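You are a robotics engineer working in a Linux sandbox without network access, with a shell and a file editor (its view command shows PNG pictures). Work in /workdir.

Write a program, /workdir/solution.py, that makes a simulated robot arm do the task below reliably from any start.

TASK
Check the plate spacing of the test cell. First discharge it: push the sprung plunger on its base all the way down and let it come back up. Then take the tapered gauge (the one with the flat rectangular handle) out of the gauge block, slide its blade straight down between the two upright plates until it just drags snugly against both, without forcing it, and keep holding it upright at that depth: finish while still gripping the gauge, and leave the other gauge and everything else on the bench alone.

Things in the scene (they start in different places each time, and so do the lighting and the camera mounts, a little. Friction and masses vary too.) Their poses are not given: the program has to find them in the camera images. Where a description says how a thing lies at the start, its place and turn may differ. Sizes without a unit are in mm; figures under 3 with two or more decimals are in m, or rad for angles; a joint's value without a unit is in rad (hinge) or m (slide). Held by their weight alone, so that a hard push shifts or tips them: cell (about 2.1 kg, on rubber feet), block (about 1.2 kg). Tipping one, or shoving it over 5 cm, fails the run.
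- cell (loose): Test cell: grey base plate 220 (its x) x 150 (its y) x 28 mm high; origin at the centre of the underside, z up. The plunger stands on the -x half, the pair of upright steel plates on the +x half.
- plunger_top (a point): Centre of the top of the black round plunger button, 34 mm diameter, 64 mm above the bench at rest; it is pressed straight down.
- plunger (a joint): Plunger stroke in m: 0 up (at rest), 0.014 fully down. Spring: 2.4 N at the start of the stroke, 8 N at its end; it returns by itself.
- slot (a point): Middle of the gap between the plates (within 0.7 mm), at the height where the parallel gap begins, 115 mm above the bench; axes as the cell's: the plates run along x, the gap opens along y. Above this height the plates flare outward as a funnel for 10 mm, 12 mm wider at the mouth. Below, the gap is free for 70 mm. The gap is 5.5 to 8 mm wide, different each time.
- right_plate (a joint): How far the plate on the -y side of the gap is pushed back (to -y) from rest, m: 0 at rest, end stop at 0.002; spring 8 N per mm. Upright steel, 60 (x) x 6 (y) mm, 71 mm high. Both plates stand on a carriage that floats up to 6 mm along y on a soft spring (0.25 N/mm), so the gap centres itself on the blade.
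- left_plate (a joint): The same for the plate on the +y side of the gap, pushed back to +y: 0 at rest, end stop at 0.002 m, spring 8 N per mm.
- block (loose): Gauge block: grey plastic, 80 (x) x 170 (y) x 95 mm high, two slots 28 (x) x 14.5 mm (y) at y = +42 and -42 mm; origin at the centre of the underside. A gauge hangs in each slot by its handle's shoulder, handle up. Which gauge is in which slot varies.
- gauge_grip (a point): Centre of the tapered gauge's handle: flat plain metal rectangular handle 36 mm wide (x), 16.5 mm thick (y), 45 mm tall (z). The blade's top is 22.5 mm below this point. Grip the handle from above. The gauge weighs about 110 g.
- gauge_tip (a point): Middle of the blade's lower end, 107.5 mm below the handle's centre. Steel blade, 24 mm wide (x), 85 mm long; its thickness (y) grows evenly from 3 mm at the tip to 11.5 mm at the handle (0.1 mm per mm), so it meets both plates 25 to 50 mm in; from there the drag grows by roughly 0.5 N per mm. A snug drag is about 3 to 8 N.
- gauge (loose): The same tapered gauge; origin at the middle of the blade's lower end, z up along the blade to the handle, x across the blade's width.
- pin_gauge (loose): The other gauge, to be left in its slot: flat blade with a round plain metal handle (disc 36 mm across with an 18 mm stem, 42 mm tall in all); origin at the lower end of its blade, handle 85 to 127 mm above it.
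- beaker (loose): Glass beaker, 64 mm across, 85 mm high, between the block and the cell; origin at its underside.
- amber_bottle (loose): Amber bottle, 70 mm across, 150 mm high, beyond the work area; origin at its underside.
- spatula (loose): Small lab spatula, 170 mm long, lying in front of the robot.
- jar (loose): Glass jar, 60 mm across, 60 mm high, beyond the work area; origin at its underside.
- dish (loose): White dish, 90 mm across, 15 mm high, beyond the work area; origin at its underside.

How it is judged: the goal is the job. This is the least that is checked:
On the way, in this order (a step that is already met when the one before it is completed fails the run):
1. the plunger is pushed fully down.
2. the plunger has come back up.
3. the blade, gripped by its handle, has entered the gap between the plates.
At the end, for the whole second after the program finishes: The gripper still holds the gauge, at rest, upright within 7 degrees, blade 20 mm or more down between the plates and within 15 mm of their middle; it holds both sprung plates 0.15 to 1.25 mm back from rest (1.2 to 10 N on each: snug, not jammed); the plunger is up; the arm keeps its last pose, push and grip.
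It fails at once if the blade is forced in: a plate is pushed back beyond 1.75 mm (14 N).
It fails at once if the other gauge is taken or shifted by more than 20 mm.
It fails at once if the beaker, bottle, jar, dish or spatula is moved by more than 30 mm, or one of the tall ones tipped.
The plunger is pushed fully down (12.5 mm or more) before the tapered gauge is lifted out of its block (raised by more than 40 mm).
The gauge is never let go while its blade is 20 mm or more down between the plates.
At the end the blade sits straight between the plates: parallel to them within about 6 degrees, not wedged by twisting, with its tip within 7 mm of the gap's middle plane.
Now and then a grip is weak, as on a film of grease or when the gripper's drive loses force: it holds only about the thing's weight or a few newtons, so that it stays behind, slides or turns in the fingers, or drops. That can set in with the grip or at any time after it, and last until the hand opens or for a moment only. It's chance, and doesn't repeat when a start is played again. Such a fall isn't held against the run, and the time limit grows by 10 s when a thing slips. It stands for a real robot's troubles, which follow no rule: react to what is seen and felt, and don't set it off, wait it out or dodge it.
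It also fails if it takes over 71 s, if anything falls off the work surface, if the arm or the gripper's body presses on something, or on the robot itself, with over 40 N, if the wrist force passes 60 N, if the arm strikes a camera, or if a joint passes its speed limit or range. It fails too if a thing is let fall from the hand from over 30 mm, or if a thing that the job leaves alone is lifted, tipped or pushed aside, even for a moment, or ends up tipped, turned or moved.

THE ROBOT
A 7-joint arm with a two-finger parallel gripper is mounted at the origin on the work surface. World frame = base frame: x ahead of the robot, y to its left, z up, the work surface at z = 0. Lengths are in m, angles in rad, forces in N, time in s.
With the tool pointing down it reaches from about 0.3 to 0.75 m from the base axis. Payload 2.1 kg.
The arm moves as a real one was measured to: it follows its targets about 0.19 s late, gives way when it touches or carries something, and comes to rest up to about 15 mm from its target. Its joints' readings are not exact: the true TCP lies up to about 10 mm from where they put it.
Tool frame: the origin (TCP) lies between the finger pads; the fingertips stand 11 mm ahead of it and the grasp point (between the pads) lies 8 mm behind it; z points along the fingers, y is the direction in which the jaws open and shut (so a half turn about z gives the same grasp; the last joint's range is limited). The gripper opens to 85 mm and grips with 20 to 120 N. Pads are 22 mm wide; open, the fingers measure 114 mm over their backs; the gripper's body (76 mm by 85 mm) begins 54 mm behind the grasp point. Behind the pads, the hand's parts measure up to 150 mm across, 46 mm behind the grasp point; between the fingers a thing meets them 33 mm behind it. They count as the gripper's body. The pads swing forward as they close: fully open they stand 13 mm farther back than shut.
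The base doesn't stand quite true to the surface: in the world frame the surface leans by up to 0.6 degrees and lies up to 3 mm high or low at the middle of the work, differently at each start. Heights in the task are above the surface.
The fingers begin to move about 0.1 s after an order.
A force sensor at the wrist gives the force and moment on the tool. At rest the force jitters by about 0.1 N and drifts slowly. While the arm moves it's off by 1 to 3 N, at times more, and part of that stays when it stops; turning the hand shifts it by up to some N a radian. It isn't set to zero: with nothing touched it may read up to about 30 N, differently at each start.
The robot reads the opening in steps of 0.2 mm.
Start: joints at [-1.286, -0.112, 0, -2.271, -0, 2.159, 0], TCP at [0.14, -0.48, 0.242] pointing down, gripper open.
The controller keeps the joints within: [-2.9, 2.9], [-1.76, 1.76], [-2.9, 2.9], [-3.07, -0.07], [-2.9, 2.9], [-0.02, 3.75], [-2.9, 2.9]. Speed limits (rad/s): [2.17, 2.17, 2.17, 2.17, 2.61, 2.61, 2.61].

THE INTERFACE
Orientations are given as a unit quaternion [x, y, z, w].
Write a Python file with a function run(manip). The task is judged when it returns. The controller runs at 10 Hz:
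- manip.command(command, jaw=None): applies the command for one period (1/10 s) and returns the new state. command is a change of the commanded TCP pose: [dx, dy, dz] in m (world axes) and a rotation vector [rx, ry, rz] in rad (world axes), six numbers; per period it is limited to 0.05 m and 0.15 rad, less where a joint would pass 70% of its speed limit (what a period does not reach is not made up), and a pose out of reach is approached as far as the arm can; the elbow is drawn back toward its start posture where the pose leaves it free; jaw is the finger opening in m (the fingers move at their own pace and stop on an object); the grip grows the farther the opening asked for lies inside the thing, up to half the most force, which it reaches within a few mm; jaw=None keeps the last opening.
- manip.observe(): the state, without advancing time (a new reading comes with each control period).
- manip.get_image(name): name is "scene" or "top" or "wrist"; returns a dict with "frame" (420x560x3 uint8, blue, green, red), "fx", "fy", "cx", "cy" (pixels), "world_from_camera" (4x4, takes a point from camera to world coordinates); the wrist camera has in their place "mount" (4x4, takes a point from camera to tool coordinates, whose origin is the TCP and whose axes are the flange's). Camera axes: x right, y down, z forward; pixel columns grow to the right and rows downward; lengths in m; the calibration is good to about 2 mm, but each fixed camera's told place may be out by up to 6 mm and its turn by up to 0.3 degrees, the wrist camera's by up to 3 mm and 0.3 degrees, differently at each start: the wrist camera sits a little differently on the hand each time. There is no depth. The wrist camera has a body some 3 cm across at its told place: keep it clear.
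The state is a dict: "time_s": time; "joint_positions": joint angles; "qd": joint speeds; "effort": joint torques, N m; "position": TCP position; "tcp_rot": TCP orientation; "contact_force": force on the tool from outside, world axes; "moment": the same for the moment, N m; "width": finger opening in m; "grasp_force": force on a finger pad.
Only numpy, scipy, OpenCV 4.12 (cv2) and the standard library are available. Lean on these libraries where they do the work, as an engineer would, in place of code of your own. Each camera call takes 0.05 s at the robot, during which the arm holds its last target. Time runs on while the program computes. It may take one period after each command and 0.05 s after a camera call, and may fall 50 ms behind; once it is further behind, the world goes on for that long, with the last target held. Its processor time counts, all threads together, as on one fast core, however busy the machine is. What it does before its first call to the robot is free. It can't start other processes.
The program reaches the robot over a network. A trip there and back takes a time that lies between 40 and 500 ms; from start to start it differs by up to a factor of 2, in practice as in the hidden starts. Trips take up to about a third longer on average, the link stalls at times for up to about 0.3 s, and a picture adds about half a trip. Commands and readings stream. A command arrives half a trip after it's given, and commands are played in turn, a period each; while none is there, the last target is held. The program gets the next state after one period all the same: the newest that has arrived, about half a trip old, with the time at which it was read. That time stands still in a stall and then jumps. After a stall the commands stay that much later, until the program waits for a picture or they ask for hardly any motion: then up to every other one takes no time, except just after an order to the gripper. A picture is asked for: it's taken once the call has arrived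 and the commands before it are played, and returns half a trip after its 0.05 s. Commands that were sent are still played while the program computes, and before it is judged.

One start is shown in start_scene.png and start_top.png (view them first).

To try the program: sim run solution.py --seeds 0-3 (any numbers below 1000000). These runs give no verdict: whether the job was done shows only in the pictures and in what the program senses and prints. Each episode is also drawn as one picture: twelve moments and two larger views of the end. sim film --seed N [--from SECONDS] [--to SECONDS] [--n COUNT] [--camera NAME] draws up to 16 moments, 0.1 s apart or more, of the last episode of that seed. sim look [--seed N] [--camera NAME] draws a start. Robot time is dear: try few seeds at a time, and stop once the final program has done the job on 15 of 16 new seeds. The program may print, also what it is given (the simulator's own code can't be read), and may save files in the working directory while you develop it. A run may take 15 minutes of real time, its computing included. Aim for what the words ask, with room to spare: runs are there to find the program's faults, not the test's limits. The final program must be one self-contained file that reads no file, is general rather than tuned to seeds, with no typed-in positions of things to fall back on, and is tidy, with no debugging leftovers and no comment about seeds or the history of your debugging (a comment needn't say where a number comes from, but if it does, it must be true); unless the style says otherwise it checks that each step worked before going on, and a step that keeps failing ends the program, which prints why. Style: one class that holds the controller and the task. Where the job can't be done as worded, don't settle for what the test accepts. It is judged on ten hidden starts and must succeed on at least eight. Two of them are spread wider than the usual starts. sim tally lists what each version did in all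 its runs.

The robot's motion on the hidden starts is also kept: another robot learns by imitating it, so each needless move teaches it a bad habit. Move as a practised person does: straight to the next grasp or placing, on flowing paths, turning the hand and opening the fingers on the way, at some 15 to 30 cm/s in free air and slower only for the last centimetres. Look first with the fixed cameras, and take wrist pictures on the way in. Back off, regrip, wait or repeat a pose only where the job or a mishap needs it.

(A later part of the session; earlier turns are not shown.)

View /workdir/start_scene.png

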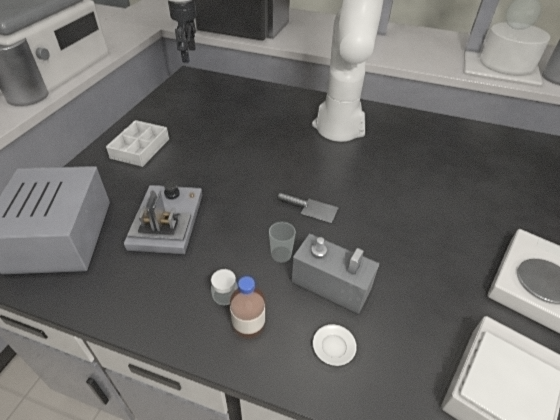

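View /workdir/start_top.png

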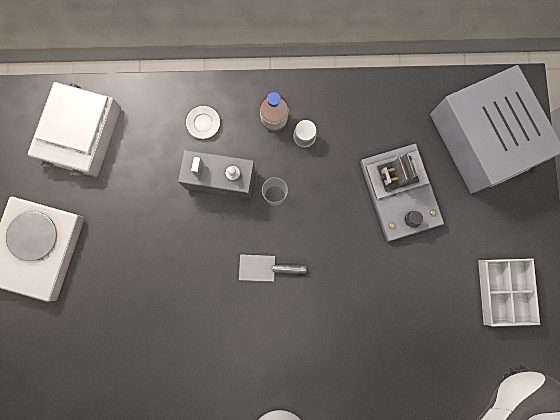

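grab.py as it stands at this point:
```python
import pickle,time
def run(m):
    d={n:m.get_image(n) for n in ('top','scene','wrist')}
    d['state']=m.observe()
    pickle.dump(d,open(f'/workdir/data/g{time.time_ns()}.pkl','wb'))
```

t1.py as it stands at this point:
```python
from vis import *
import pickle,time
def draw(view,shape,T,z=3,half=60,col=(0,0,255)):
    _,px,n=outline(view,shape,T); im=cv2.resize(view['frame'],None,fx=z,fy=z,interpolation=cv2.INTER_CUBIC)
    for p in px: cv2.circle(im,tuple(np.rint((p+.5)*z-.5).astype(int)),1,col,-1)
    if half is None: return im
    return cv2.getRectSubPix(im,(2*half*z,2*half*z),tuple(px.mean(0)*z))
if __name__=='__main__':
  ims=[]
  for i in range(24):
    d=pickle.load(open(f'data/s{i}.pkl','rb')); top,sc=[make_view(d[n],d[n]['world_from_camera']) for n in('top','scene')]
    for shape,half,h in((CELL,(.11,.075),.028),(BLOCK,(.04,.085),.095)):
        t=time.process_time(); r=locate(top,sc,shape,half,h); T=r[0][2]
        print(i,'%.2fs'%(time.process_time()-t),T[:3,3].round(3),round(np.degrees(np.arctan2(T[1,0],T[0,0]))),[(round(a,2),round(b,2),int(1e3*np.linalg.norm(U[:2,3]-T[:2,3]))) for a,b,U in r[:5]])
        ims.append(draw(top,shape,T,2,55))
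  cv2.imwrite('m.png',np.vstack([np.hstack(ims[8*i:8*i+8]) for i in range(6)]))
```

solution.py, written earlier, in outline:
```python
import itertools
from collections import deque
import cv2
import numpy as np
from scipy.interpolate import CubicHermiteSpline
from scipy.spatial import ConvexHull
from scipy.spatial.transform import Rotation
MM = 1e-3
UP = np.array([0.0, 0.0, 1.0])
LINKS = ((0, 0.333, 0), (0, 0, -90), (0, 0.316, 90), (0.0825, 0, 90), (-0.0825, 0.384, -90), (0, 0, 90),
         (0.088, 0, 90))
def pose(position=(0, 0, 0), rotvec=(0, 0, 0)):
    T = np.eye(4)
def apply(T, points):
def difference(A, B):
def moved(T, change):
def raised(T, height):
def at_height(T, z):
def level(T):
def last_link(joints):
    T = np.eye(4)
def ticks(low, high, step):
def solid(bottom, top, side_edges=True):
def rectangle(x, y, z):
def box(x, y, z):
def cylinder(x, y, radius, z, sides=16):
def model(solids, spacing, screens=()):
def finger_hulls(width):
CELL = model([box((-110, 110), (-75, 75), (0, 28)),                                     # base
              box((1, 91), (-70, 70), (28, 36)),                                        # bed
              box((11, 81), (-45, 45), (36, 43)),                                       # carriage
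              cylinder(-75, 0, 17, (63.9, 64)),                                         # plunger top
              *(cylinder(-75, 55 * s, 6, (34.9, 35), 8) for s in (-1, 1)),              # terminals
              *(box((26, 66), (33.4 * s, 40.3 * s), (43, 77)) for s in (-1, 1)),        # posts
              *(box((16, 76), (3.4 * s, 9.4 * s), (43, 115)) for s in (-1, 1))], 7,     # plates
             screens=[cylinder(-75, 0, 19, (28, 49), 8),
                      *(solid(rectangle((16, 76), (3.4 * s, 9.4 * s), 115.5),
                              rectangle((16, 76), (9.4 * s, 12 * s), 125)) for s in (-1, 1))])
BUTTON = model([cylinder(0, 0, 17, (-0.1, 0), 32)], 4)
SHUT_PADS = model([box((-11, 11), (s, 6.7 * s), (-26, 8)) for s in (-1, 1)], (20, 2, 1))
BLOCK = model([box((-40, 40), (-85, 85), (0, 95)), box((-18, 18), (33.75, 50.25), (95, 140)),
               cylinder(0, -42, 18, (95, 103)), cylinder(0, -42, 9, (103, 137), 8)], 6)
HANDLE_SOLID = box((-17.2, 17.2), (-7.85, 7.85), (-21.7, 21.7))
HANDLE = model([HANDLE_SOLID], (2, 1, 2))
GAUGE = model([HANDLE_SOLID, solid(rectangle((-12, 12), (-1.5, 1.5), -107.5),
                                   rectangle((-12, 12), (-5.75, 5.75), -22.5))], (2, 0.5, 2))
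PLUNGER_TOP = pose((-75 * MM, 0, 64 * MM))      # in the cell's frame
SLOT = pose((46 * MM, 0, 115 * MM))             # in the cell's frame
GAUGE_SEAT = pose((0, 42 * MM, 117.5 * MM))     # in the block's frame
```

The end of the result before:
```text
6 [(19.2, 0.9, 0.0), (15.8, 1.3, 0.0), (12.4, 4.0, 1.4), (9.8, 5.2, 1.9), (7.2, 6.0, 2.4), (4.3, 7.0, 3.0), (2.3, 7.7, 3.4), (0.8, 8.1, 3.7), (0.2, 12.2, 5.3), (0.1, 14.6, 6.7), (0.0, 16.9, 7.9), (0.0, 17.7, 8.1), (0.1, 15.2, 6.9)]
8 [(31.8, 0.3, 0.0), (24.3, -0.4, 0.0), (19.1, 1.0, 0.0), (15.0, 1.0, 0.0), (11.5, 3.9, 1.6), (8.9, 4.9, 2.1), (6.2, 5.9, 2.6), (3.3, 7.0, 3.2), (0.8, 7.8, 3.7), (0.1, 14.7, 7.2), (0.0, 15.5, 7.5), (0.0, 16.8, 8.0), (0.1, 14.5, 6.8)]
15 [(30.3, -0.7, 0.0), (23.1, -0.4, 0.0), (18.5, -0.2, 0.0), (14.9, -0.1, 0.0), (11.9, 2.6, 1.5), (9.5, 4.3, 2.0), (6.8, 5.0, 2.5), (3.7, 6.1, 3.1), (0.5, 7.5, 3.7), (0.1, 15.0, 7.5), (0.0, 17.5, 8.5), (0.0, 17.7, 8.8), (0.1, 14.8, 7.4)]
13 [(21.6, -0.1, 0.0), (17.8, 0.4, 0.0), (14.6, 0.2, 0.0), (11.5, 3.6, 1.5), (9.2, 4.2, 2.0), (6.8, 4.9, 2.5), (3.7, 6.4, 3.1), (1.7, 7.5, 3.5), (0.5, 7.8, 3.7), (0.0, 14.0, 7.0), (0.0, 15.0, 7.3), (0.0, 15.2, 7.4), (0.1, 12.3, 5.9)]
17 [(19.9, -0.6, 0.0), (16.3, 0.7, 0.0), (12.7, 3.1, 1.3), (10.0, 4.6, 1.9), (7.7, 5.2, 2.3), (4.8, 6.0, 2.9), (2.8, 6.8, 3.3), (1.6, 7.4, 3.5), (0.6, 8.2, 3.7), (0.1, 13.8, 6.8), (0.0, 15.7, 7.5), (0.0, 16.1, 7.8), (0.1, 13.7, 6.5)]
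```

```bash
cd /workdir; sim run solution.py --seeds 104-109 | grep -v drawn
```

```text
seed 104: ran (17.57 s, 0.42 s of it while the program computed)
  peaks (forces smoothed over 0.04 s; joint_speed as a share of its limit): {'wrist_N': 16.4, 'joint_speed': 0.37}
  printed:
    Plunger pressed 14 mm with 16 N.
    Blade 46 mm down with 5.8 N of drag, 0.8 mm along and 0.5 mm across from the middle, leaning 0.4 degrees.
    Done: the gauge is held snugly between the plates.
seed 105: ran (18.05 s, 0.52 s of it while the program computed)
  peaks (forces smoothed over 0.04 s; joint_speed as a share of its limit): {'wrist_N': 15.35, 'joint_speed': 0.34}
  printed:
    Plunger pressed 12 mm with 14 N.
    Blade 52 mm down with 5.7 N of drag, 2.1 mm along and 0.3 mm across from the middle, leaning 0.5 degrees.
    Done: the gauge is held snugly between the plates.
seed 106: ran (18.83 s, 0.42 s of it while the program computed)
  peaks (forces smoothed over 0.04 s; joint_speed as a share of its limit): {'wrist_N': 17.29, 'joint_speed': 0.35}
  printed:
    Plunger pressed 12 mm with 16 N.
    Blade 49 mm down with 5.9 N of drag, 2.1 mm along and 0.7 mm across from the middle, leaning 0.5 degrees.
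    Done: the gauge is held snugly between the plates.
seed 107: ran (17.74 s, 0.42 s of it while the program computed)
  peaks (forces smoothed over 0.04 s; joint_speed as a share of its limit): {'wrist_N': 16.44, 'joint_speed': 0.26}
  printed:
    Plunger pressed 12 mm with 15 N.
    Blade 46 mm down with 5.7 N of drag, 2.6 mm along and 0.1 mm across from the middle, leaning 0.6 degrees.
    Done: the gauge is held snugly between the plates.
seed 108: ran (22.34 s, 0.34 s of it while the program computed)
  peaks (forces smoothed over 0.04 s; joint_speed as a share of its limit): {'wrist_N': 15.85, 'joint_speed': 0.32}
  printed:
    Plunger pressed 12 mm with 14 N.
    The grip did not hold: opening to grip again.
    The grip did not hold: opening to grip again.
    Blade 44 mm down with 5.7 N of drag, 1.8 mm along and -0.2 mm across from the middle, leaning 0.4 degrees.
    Done: the gauge is held snugly between the plates.
seed 109: ran (17.88 s, 0.33 s of it while the program computed)
  peaks (forces smoothed over 0.04 s; joint_speed as a share of its limit): {'wrist_N': 15.98, 'joint_speed': 0.4}
  printed:
    Plunger pressed 14 mm with 15 N.
    Blade 42 mm down with 5.5 N of drag, 2.3 mm along and -0.4 mm across from the middle, leaning 0.6 degrees.
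    Done: the gauge is held snugly between the plates.
6 run
```

```bash
cd /workdir; sim film --seed 108 --from 8.5 --to 16 --n 16 --camera wrist; sim tally | tail -3
```

```text
picture: /workdir/pics/part_1_108.png
version 15, dev.py: 1 runs, on seeds 17; peak wrist force 17 N, highest fall 0 mm, largest shift of a thing to be left alone 0 mm
version 16, dev.py: 1 runs, on seeds 18; peak wrist force 24 N, highest fall 0 mm, largest shift of a thing to be left alone 0 mm
version 17, solution.py as it stands: 10 runs, on seeds 100-109; peak wrist force 19 N, highest fall 0 mm, largest shift of a thing to be left alone 1 mm
```

View /workdir/pics/part_1_108.png

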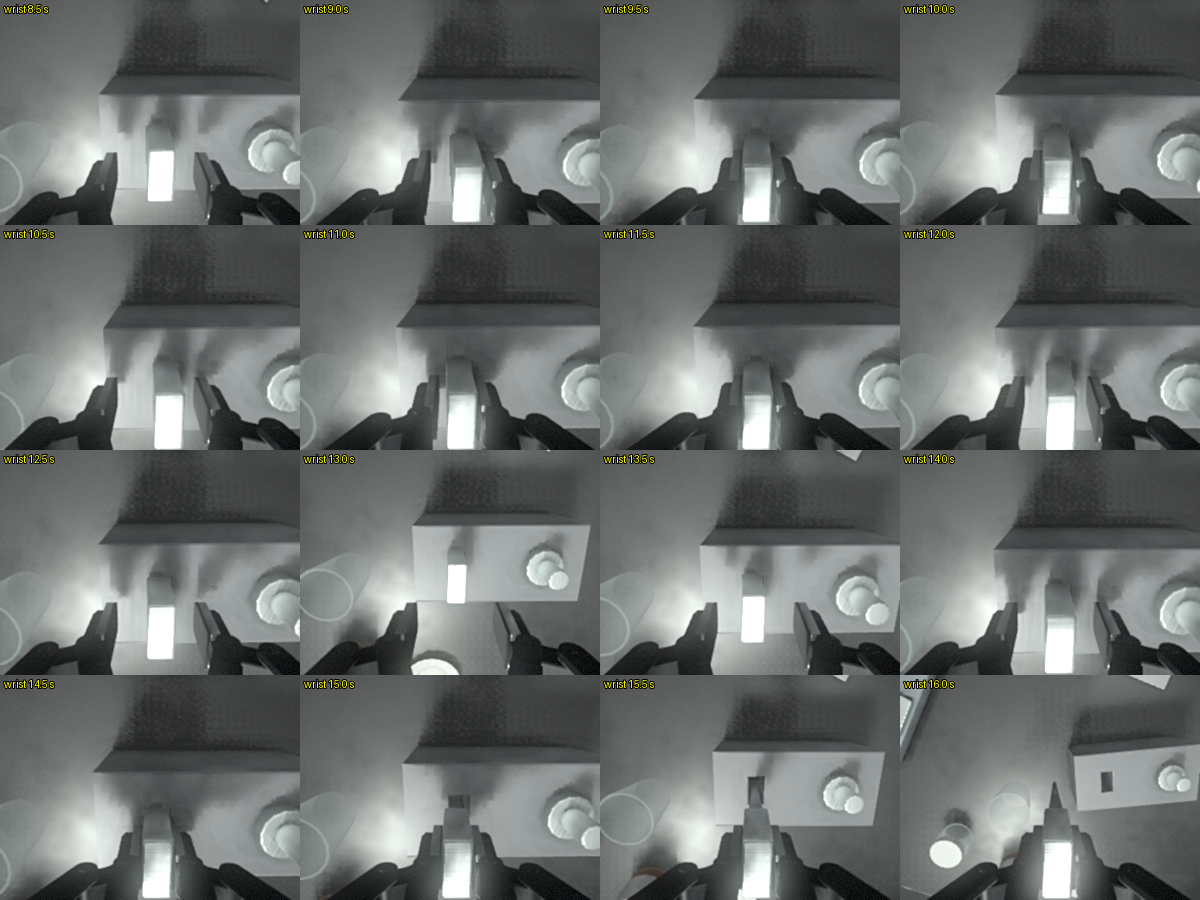

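```bash
cd /workdir; sim run solution.py --seeds 110-115 | grep -v drawn; sim tally | tail -1; python3 -c "
import cv2,numpy as np,glob
ims=[]
for s in range(100,116):
    f=sorted(glob.glob(f'pics/film_*_{s}.png'))[-1]; a=cv2.imread(f)[675+60:675+360,100:500].copy(); cv2.putText(a,str(s),(5,20),0,.7,(0,255,255),2); ims.append(a)
cv2.imwrite('m.png',np.vstack([np.hstack(ims[i:i+4]) for i in range(0,16,4)]))"
```

View /workdir/m.png

```text
seed 110: ran (3.15 s, 1.06 s of it while the program computed)
  peaks (forces smoothed over 0.04 s; joint_speed as a share of its limit): {'wrist_N': 0.06, 'joint_speed': 0.0}
  printed:
    Stopped: the fixed cameras do not show both the cell and the block.
seed 111: ran (19.05 s, 0.38 s of it while the program computed)
  peaks (forces smoothed over 0.04 s; joint_speed as a share of its limit): {'wrist_N': 17.85, 'joint_speed': 0.33}
  printed:
    Plunger pressed 11 mm with 15 N.
    Blade 54 mm down with 6.1 N of drag, 2.4 mm along and -0.4 mm across from the middle, leaning 0.5 degrees.
    Done: the gauge is held snugly between the plates.
seed 112: ran (17.3 s, 0.46 s of it while the program computed)
  peaks (forces smoothed over 0.04 s; joint_speed as a share of its limit): {'wrist_N': 19.3, 'joint_speed': 0.26}
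  printed:
    Plunger pressed 12 mm with 17 N.
    Blade 57 mm down with 5.9 N of drag, 2.0 mm along and 2.5 mm across from the middle, leaning 0.7 degrees.
    Done: the gauge is held snugly between the plates.
seed 113: ran (20.3 s, 0.41 s of it while the program computed)
  peaks (forces smoothed over 0.04 s; joint_speed as a share of its limit): {'wrist_N': 16.26, 'joint_speed': 0.42}
  printed:
    Plunger pressed 12 mm with 14 N.
    Blade 59 mm down with 5.9 N of drag, 2.8 mm along and -0.8 mm across from the middle, leaning 0.5 degrees.
    Done: the gauge is held snugly between the plates.
seed 114: ran (19.16 s, 0.39 s of it while the program computed)
  peaks (forces smoothed over 0.04 s; joint_speed as a share of its limit): {'wrist_N': 17.95, 'joint_speed': 0.29}
  printed:
    Plunger pressed 9 mm with 17 N.
    Blade 42 mm down with 5.7 N of drag, 2.3 mm along and 0.4 mm across from the middle, leaning 0.5 degrees.
    Done: the gauge is held snugly between the plates.
seed 115: ran (19.57 s, 0.36 s of it while the program computed)
  peaks (forces smoothed over 0.04 s; joint_speed as a share of its limit): {'wrist_N': 17.13, 'joint_speed': 0.31}
  printed:
    Plunger pressed 8 mm with 16 N.
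    Blade 59 mm down with 5.3 N of drag, 1.9 mm along and 0.8 mm across from the middle, leaning 0.4 degrees.
    Done: the gauge is held snugly between the plates.
6 run
version 17, solution.py as it stands: 16 runs, on seeds 100-115; peak wrist force 19 N, highest fall 0 mm, largest shift of a thing to be left alone 1 mm
Traceback (most recent call last):
  File "<string>", line 5, in <module>
    f=sorted(glob.glob(f'pics/film_*_{s}.png'))[-1]; a=cv2.imread(f)[675+60:675+360,100:500].copy(); cv2.putText(a,str(s),(5,20),0,.7,(0,255,255),2); ims.append(a)
      ~~~~~~~~~~~~~~~~~~~~~~~~~~~~~~~~~~~~~~~~~^^^^
IndexError: list index out of range
```

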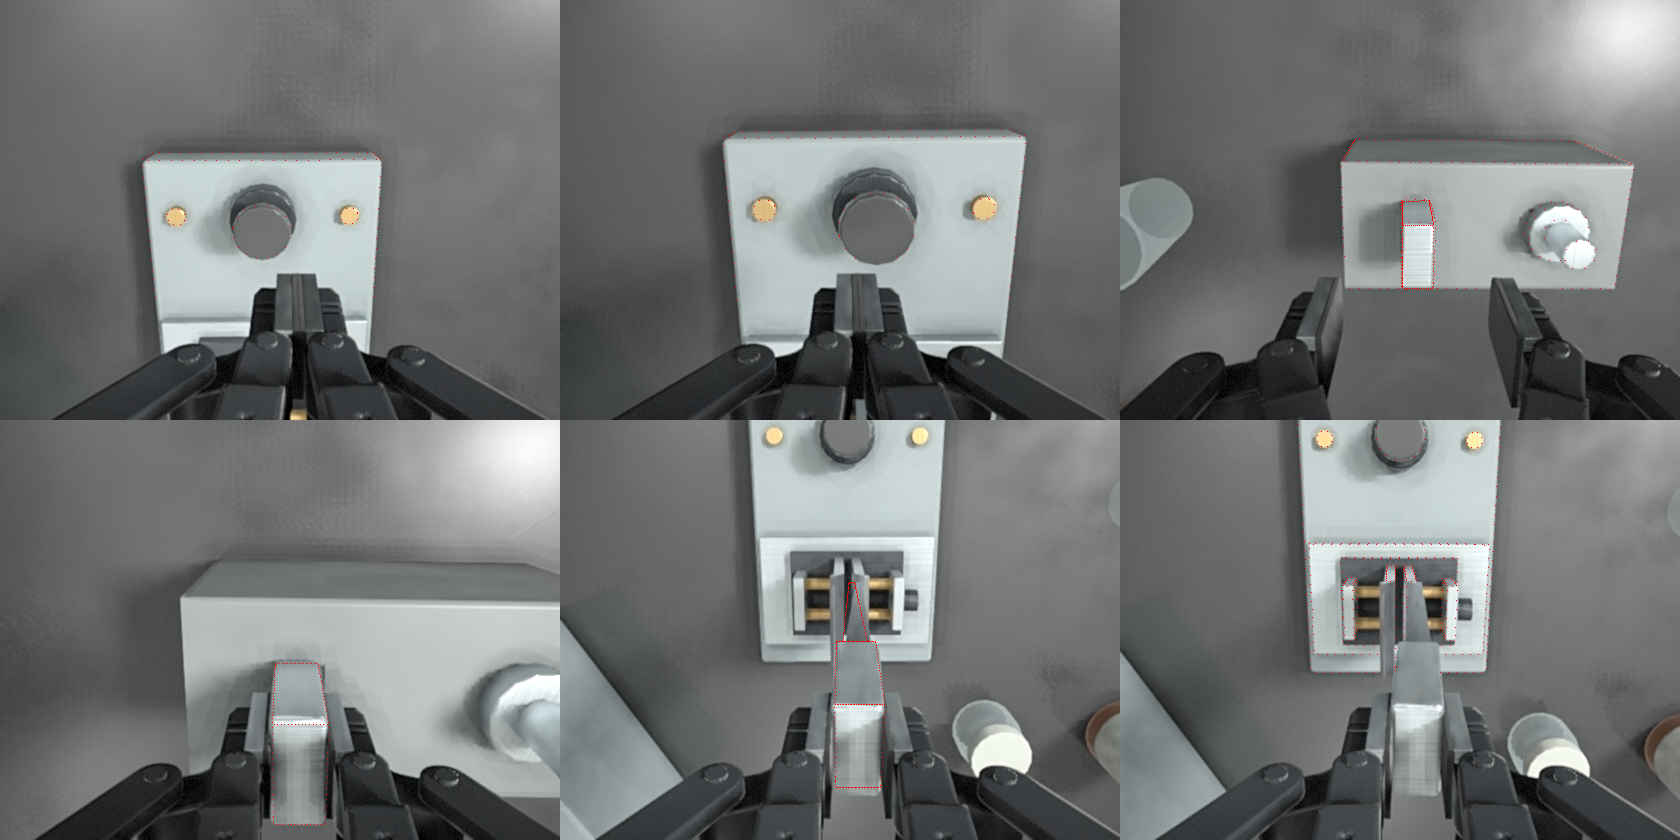

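```bash
cd /workdir; for s in 110 $(seq 200 239); do sim run grab.py --seeds $s >/dev/null; mv data/g1*.pkl data/s$s.pkl; done; cat > t9.py <<'E'
from solution import *
import pickle,glob,sys
from t1 import draw
for f in sorted(glob.glob('data/s*.pkl'),key=lambda f:int(f[6:-4])):
    d=pickle.load(open(f,'rb')); top,scene=[make_view(d[n],d[n]['world_from_camera']) for n in('top','scene')]; o=[]
    for shape,hs,h in((CELL,(.11,.075),.028),(BLOCK,(.04,.085),.095)):
        r=[]
        for spot, turn in itertools.product(rectangles(top, hs, h, 4), (np.eye(4), HALF_TURN)):
            T = fit(top, shape, spot @ turn, (5, 5, 1), (0.1, 0.1, 3), (2, 2))
            A = search(scene, shape, T, x=ticks(-14, 14, 2), y=ticks(-14, 14, 2), blur=0.5)
            r.append((score(top, shape, T),score(scene, shape, A), T))
        r.sort(key=lambda x:-x[0]-x[1]); T=r[0][2]
        flip=max(a+b for a,b,U in r if U[:2,0]@T[:2,0]<0 and np.linalg.norm(U[:2,3]-T[:2,3])<.03)/2
        o.append('%.2f %.2f flip %.2f (%4d %4d %4d)'%(r[0][0],r[0][1],(r[0][0]+r[0][1])/2-flip,*(T[:2,3]*1e3),np.degrees(np.arctan2(T[1,0],T[0,0]))))
    print(f,' | '.join(o))
d=pickle.load(open('data/s110.pkl','rb')); cv2.imwrite('m.png',cv2.resize(np.hstack([d['top']['frame'],d['scene']['frame']]),None,fx=1.6,fy=1.6,interpolation=cv2.INTER_CUBIC))
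E
python3 t9.py
```

View /workdir/m.png

```text
data/s0.pkl 0.71 0.55 flip 0.25 ( 468 -283  -22) | 0.70 0.46 flip 0.07 ( 562  358 -173)
data/s1.pkl 0.72 0.63 flip 0.29 ( 529  287   20) | 0.68 0.62 flip 0.11 ( 499  -93    2)
data/s2.pkl 0.71 0.57 flip 0.26 ( 479 -337  -19) | 0.70 0.63 flip 0.10 ( 613  208  -24)
data/s3.pkl 0.75 0.67 flip 0.33 ( 600  119    3) | 0.71 0.69 flip 0.09 ( 604 -269  177)
data/s4.pkl 0.77 0.60 flip 0.34 ( 599 -147  -19) | 0.67 0.66 flip 0.07 ( 525  134  -34)
data/s5.pkl 0.74 0.58 flip 0.25 ( 506  151  -10) | 0.72 0.65 flip 0.12 ( 539 -125  164)
data/s6.pkl 0.70 0.58 flip 0.27 ( 550 -261   -5) | 0.67 0.72 flip 0.11 ( 533  302   -2)
data/s7.pkl 0.73 0.60 flip 0.28 ( 537  259  -12) | 0.68 0.64 flip 0.12 ( 602 -133 -177)
data/s8.pkl 0.75 0.60 flip 0.28 ( 500 -196   13) | 0.70 0.60 flip 0.09 ( 558  213 -173)
data/s9.pkl 0.72 0.61 flip 0.26 ( 504  288   12) | 0.70 0.62 flip 0.10 ( 700 -178   19)
data/s10.pkl 0.71 0.57 flip 0.27 ( 565 -219  -16) | 0.73 0.61 flip 0.09 ( 542  176   17)
data/s11.pkl 0.70 0.56 flip 0.25 ( 407 -306  -21) | 0.76 0.64 flip 0.11 ( 604  309  -24)
data/s12.pkl 0.76 0.63 flip 0.29 ( 560  255  -14) | 0.69 0.60 flip 0.11 ( 606  -81 -176)
data/s13.pkl 0.68 0.63 flip 0.29 ( 571  281  -10) | 0.64 0.62 flip 0.08 ( 504 -165  167)
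data/s14.pkl 0.73 0.57 flip 0.27 ( 604  280   17) | 0.71 0.66 flip 0.09 ( 624 -285 -165)
data/s15.pkl 0.63 0.52 flip 0.21 ( 502 -251  -20) | 0.70 0.61 flip 0.09 ( 520   81   -4)
data/s16.pkl 0.76 0.62 flip 0.29 ( 445  260   -6) | 0.71 0.61 flip 0.09 ( 550 -185 -139)
data/s17.pkl 0.72 0.59 flip 0.29 ( 544 -237   -6) | 0.61 0.63 flip 0.08 ( 477  248 -168)
data/s18.pkl 0.71 0.59 flip 0.29 ( 528  167  -18) | 0.67 0.56 flip 0.08 ( 526 -154   16)
data/s19.pkl 0.71 0.63 flip 0.27 ( 428  328  -19) | 0.64 0.59 flip 0.07 ( 446 -178  -20)
data/s20.pkl 0.75 0.63 flip 0.30 ( 587   84    1) | 0.69 0.70 flip 0.10 ( 447 -250 -157)
data/s21.pkl 0.74 0.54 flip 0.27 ( 470 -174  -19) | 0.68 0.70 flip 0.09 ( 621  294  156)
data/s22.pkl 0.72 0.59 flip 0.27 ( 479  311    6) | 0.71 0.65 flip 0.09 ( 665 -225   21)
data/s23.pkl 0.68 0.55 flip 0.26 ( 563 -258  -17) | 0.69 0.67 flip 0.10 ( 561  331    4)
data/s110.pkl 0.75 0.59 flip 0.30 ( 542  174    0) | 0.35 0.29 flip 0.00 ( 327 -538  -89)
data/s200.pkl 0.71 0.60 flip 0.27 ( 499 -211  -14) | 0.73 0.79 flip 0.11 ( 548  126 -172)
data/s201.pkl 0.69 0.66 flip 0.29 ( 485 -271    4) | 0.71 0.66 flip 0.10 ( 594  299 -175)
data/s202.pkl 0.71 0.58 flip 0.25 ( 546 -281    8) | 0.70 0.61 flip 0.11 ( 525  178   23)
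data/s203.pkl 0.74 0.63 flip 0.30 ( 564 -143  -11) | 0.73 0.61 flip 0.11 ( 593  315  179)
data/s204.pkl 0.76 0.60 flip 0.31 ( 626 -215  -12) | 0.69 0.66 flip 0.10 ( 457  299 -169)
data/s205.pkl 0.71 0.55 flip 0.26 ( 558 -283  -14) | 0.71 0.65 flip 0.06 ( 504   79  155)
data/s206.pkl 0.71 0.58 flip 0.26 ( 479 -219   -8) | 0.75 0.60 flip 0.11 ( 600  255 -143)
data/s207.pkl 0.68 0.60 flip 0.23 ( 601 -161    3) | 0.74 0.66 flip 0.09 ( 538  176    8)
data/s208.pkl 0.73 0.56 flip 0.28 ( 627 -124    2) | 0.71 0.61 flip 0.09 ( 506  351   22)
data/s209.pkl 0.70 0.60 flip 0.26 ( 527  178  -22) | 0.73 0.66 flip 0.07 ( 431 -136   24)
data/s210.pkl 0.74 0.65 flip 0.28 ( 500  220    5) | 0.67 0.66 flip 0.10 ( 577 -217   -1)
data/s211.pkl 0.69 0.57 flip 0.26 ( 543 -194    6) | 0.72 0.65 flip 0.12 ( 539  270   13)
data/s212.pkl 0.75 0.65 flip 0.32 ( 538   77   13) | 0.69 0.66 flip 0.10 ( 612 -177 -175)
data/s213.pkl 0.73 0.57 flip 0.25 ( 419  320   -4) | 0.67 0.66 flip 0.09 ( 626 -315  151)
data/s214.pkl 0.72 0.62 flip 0.28 ( 564 -172   18) | 0.76 0.66 flip 0.09 ( 618  264  153)
data/s215.pkl 0.74 0.59 flip 0.28 ( 543 -315   15) | 0.65 0.65 flip 0.09 ( 585  285 -168)
data/s216.pkl 0.76 0.62 flip 0.29 ( 635 -192    4) | 0.70 0.62 flip 0.09 ( 593  284  170)
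data/s217.pkl 0.68 0.63 flip 0.27 ( 542 -248    7) | 0.69 0.65 flip 0.10 ( 532  295 -158)
data/s218.pkl 0.75 0.61 flip 0.30 ( 612 -268    6) | 0.71 0.68 flip 0.11 ( 470  285  -10)
data/s219.pkl 0.74 0.56 flip 0.28 ( 552  260   22) | 0.64 0.60 flip 0.07 ( 466 -189    3)
data/s220.pkl 0.73 0.60 flip 0.27 ( 454  285   19) | 0.70 0.62 flip 0.09 ( 544 -176   39)
data/s221.pkl 0.74 0.56 flip 0.27 ( 465 -345    7) | 0.68 0.61 flip 0.09 ( 628  214  148)
data/s222.pkl 0.68 0.58 flip 0.26 ( 512  299   17) | 0.73 0.63 flip 0.06 ( 458 -202    9)
data/s223.pkl 0.71 0.66 flip 0.29 ( 589  302   -8) | 0.72 0.64 flip 0.08 ( 539 -110   36)
data/s224.pkl 0.71 0.60 flip 0.26 ( 465  156  -17) | 0.66 0.68 flip 0.07 ( 521 -194 -142)
data/s225.pkl 0.71 0.57 flip 0.27 ( 509 -345  -12) | 0.69 0.67 flip 0.08 ( 496  226  171)
data/s226.pkl 0.70 0.60 flip 0.24 ( 476 -188   15) | 0.71 0.70 flip 0.10 ( 600  176  166)
data/s227.pkl 0.71 0.62 flip 0.27 ( 553  166   -5) | 0.61 0.72 flip 0.10 ( 663 -148   20)
data/s228.pkl 0.75 0.54 flip 0.30 ( 587 -130  -10) | 0.69 0.68 flip 0.10 ( 607  308 -170)
data/s229.pkl 0.73 0.53 flip 0.27 ( 476 -255   -9) | 0.72 0.70 flip 0.11 ( 463  291  -13)
data/s230.pkl 0.74 0.58 flip 0.29 ( 472  189   22) | 0.67 0.61 flip 0.09 ( 615 -234 -165)
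data/s231.pkl 0.69 0.60 flip 0.26 ( 552  215   -4) | 0.65 0.69 flip 0.10 ( 622 -216  176)
data/s232.pkl 0.74 0.55 flip 0.26 ( 527  216  -10) | 0.64 0.68 flip 0.09 ( 562 -295  159)
data/s233.pkl 0.72 0.61 flip 0.29 ( 510  167   -2) | 0.72 0.66 flip 0.10 ( 557 -265    8)
data/s234.pkl 0.71 0.58 flip 0.27 ( 506 -233   -9) | 0.72 0.74 flip 0.12 ( 537  167    0)
data/s235.pkl 0.71 0.59 flip 0.27 ( 592  219  -18) | 0.70 0.63 flip 0.09 ( 642 -312  159)
data/s236.pkl 0.71 0.63 flip 0.28 ( 597  302   11) | 0.68 0.70 flip 0.08 ( 533 -206   22)
data/s237.pkl 0.71 0.59 flip 0.26 ( 544 -351   12) | 0.72 0.64 flip 0.11 ( 565  185    4)
data/s238.pkl 0.67 0.54 flip 0.23 ( 596 -262    4) | 0.75 0.63 flip 0.11 ( 510  259  -12)
data/s239.pkl 0.70 0.53 flip 0.25 ( 534 -271   -4) | 0.76 0.66 flip 0.09 ( 541   91  130)
```

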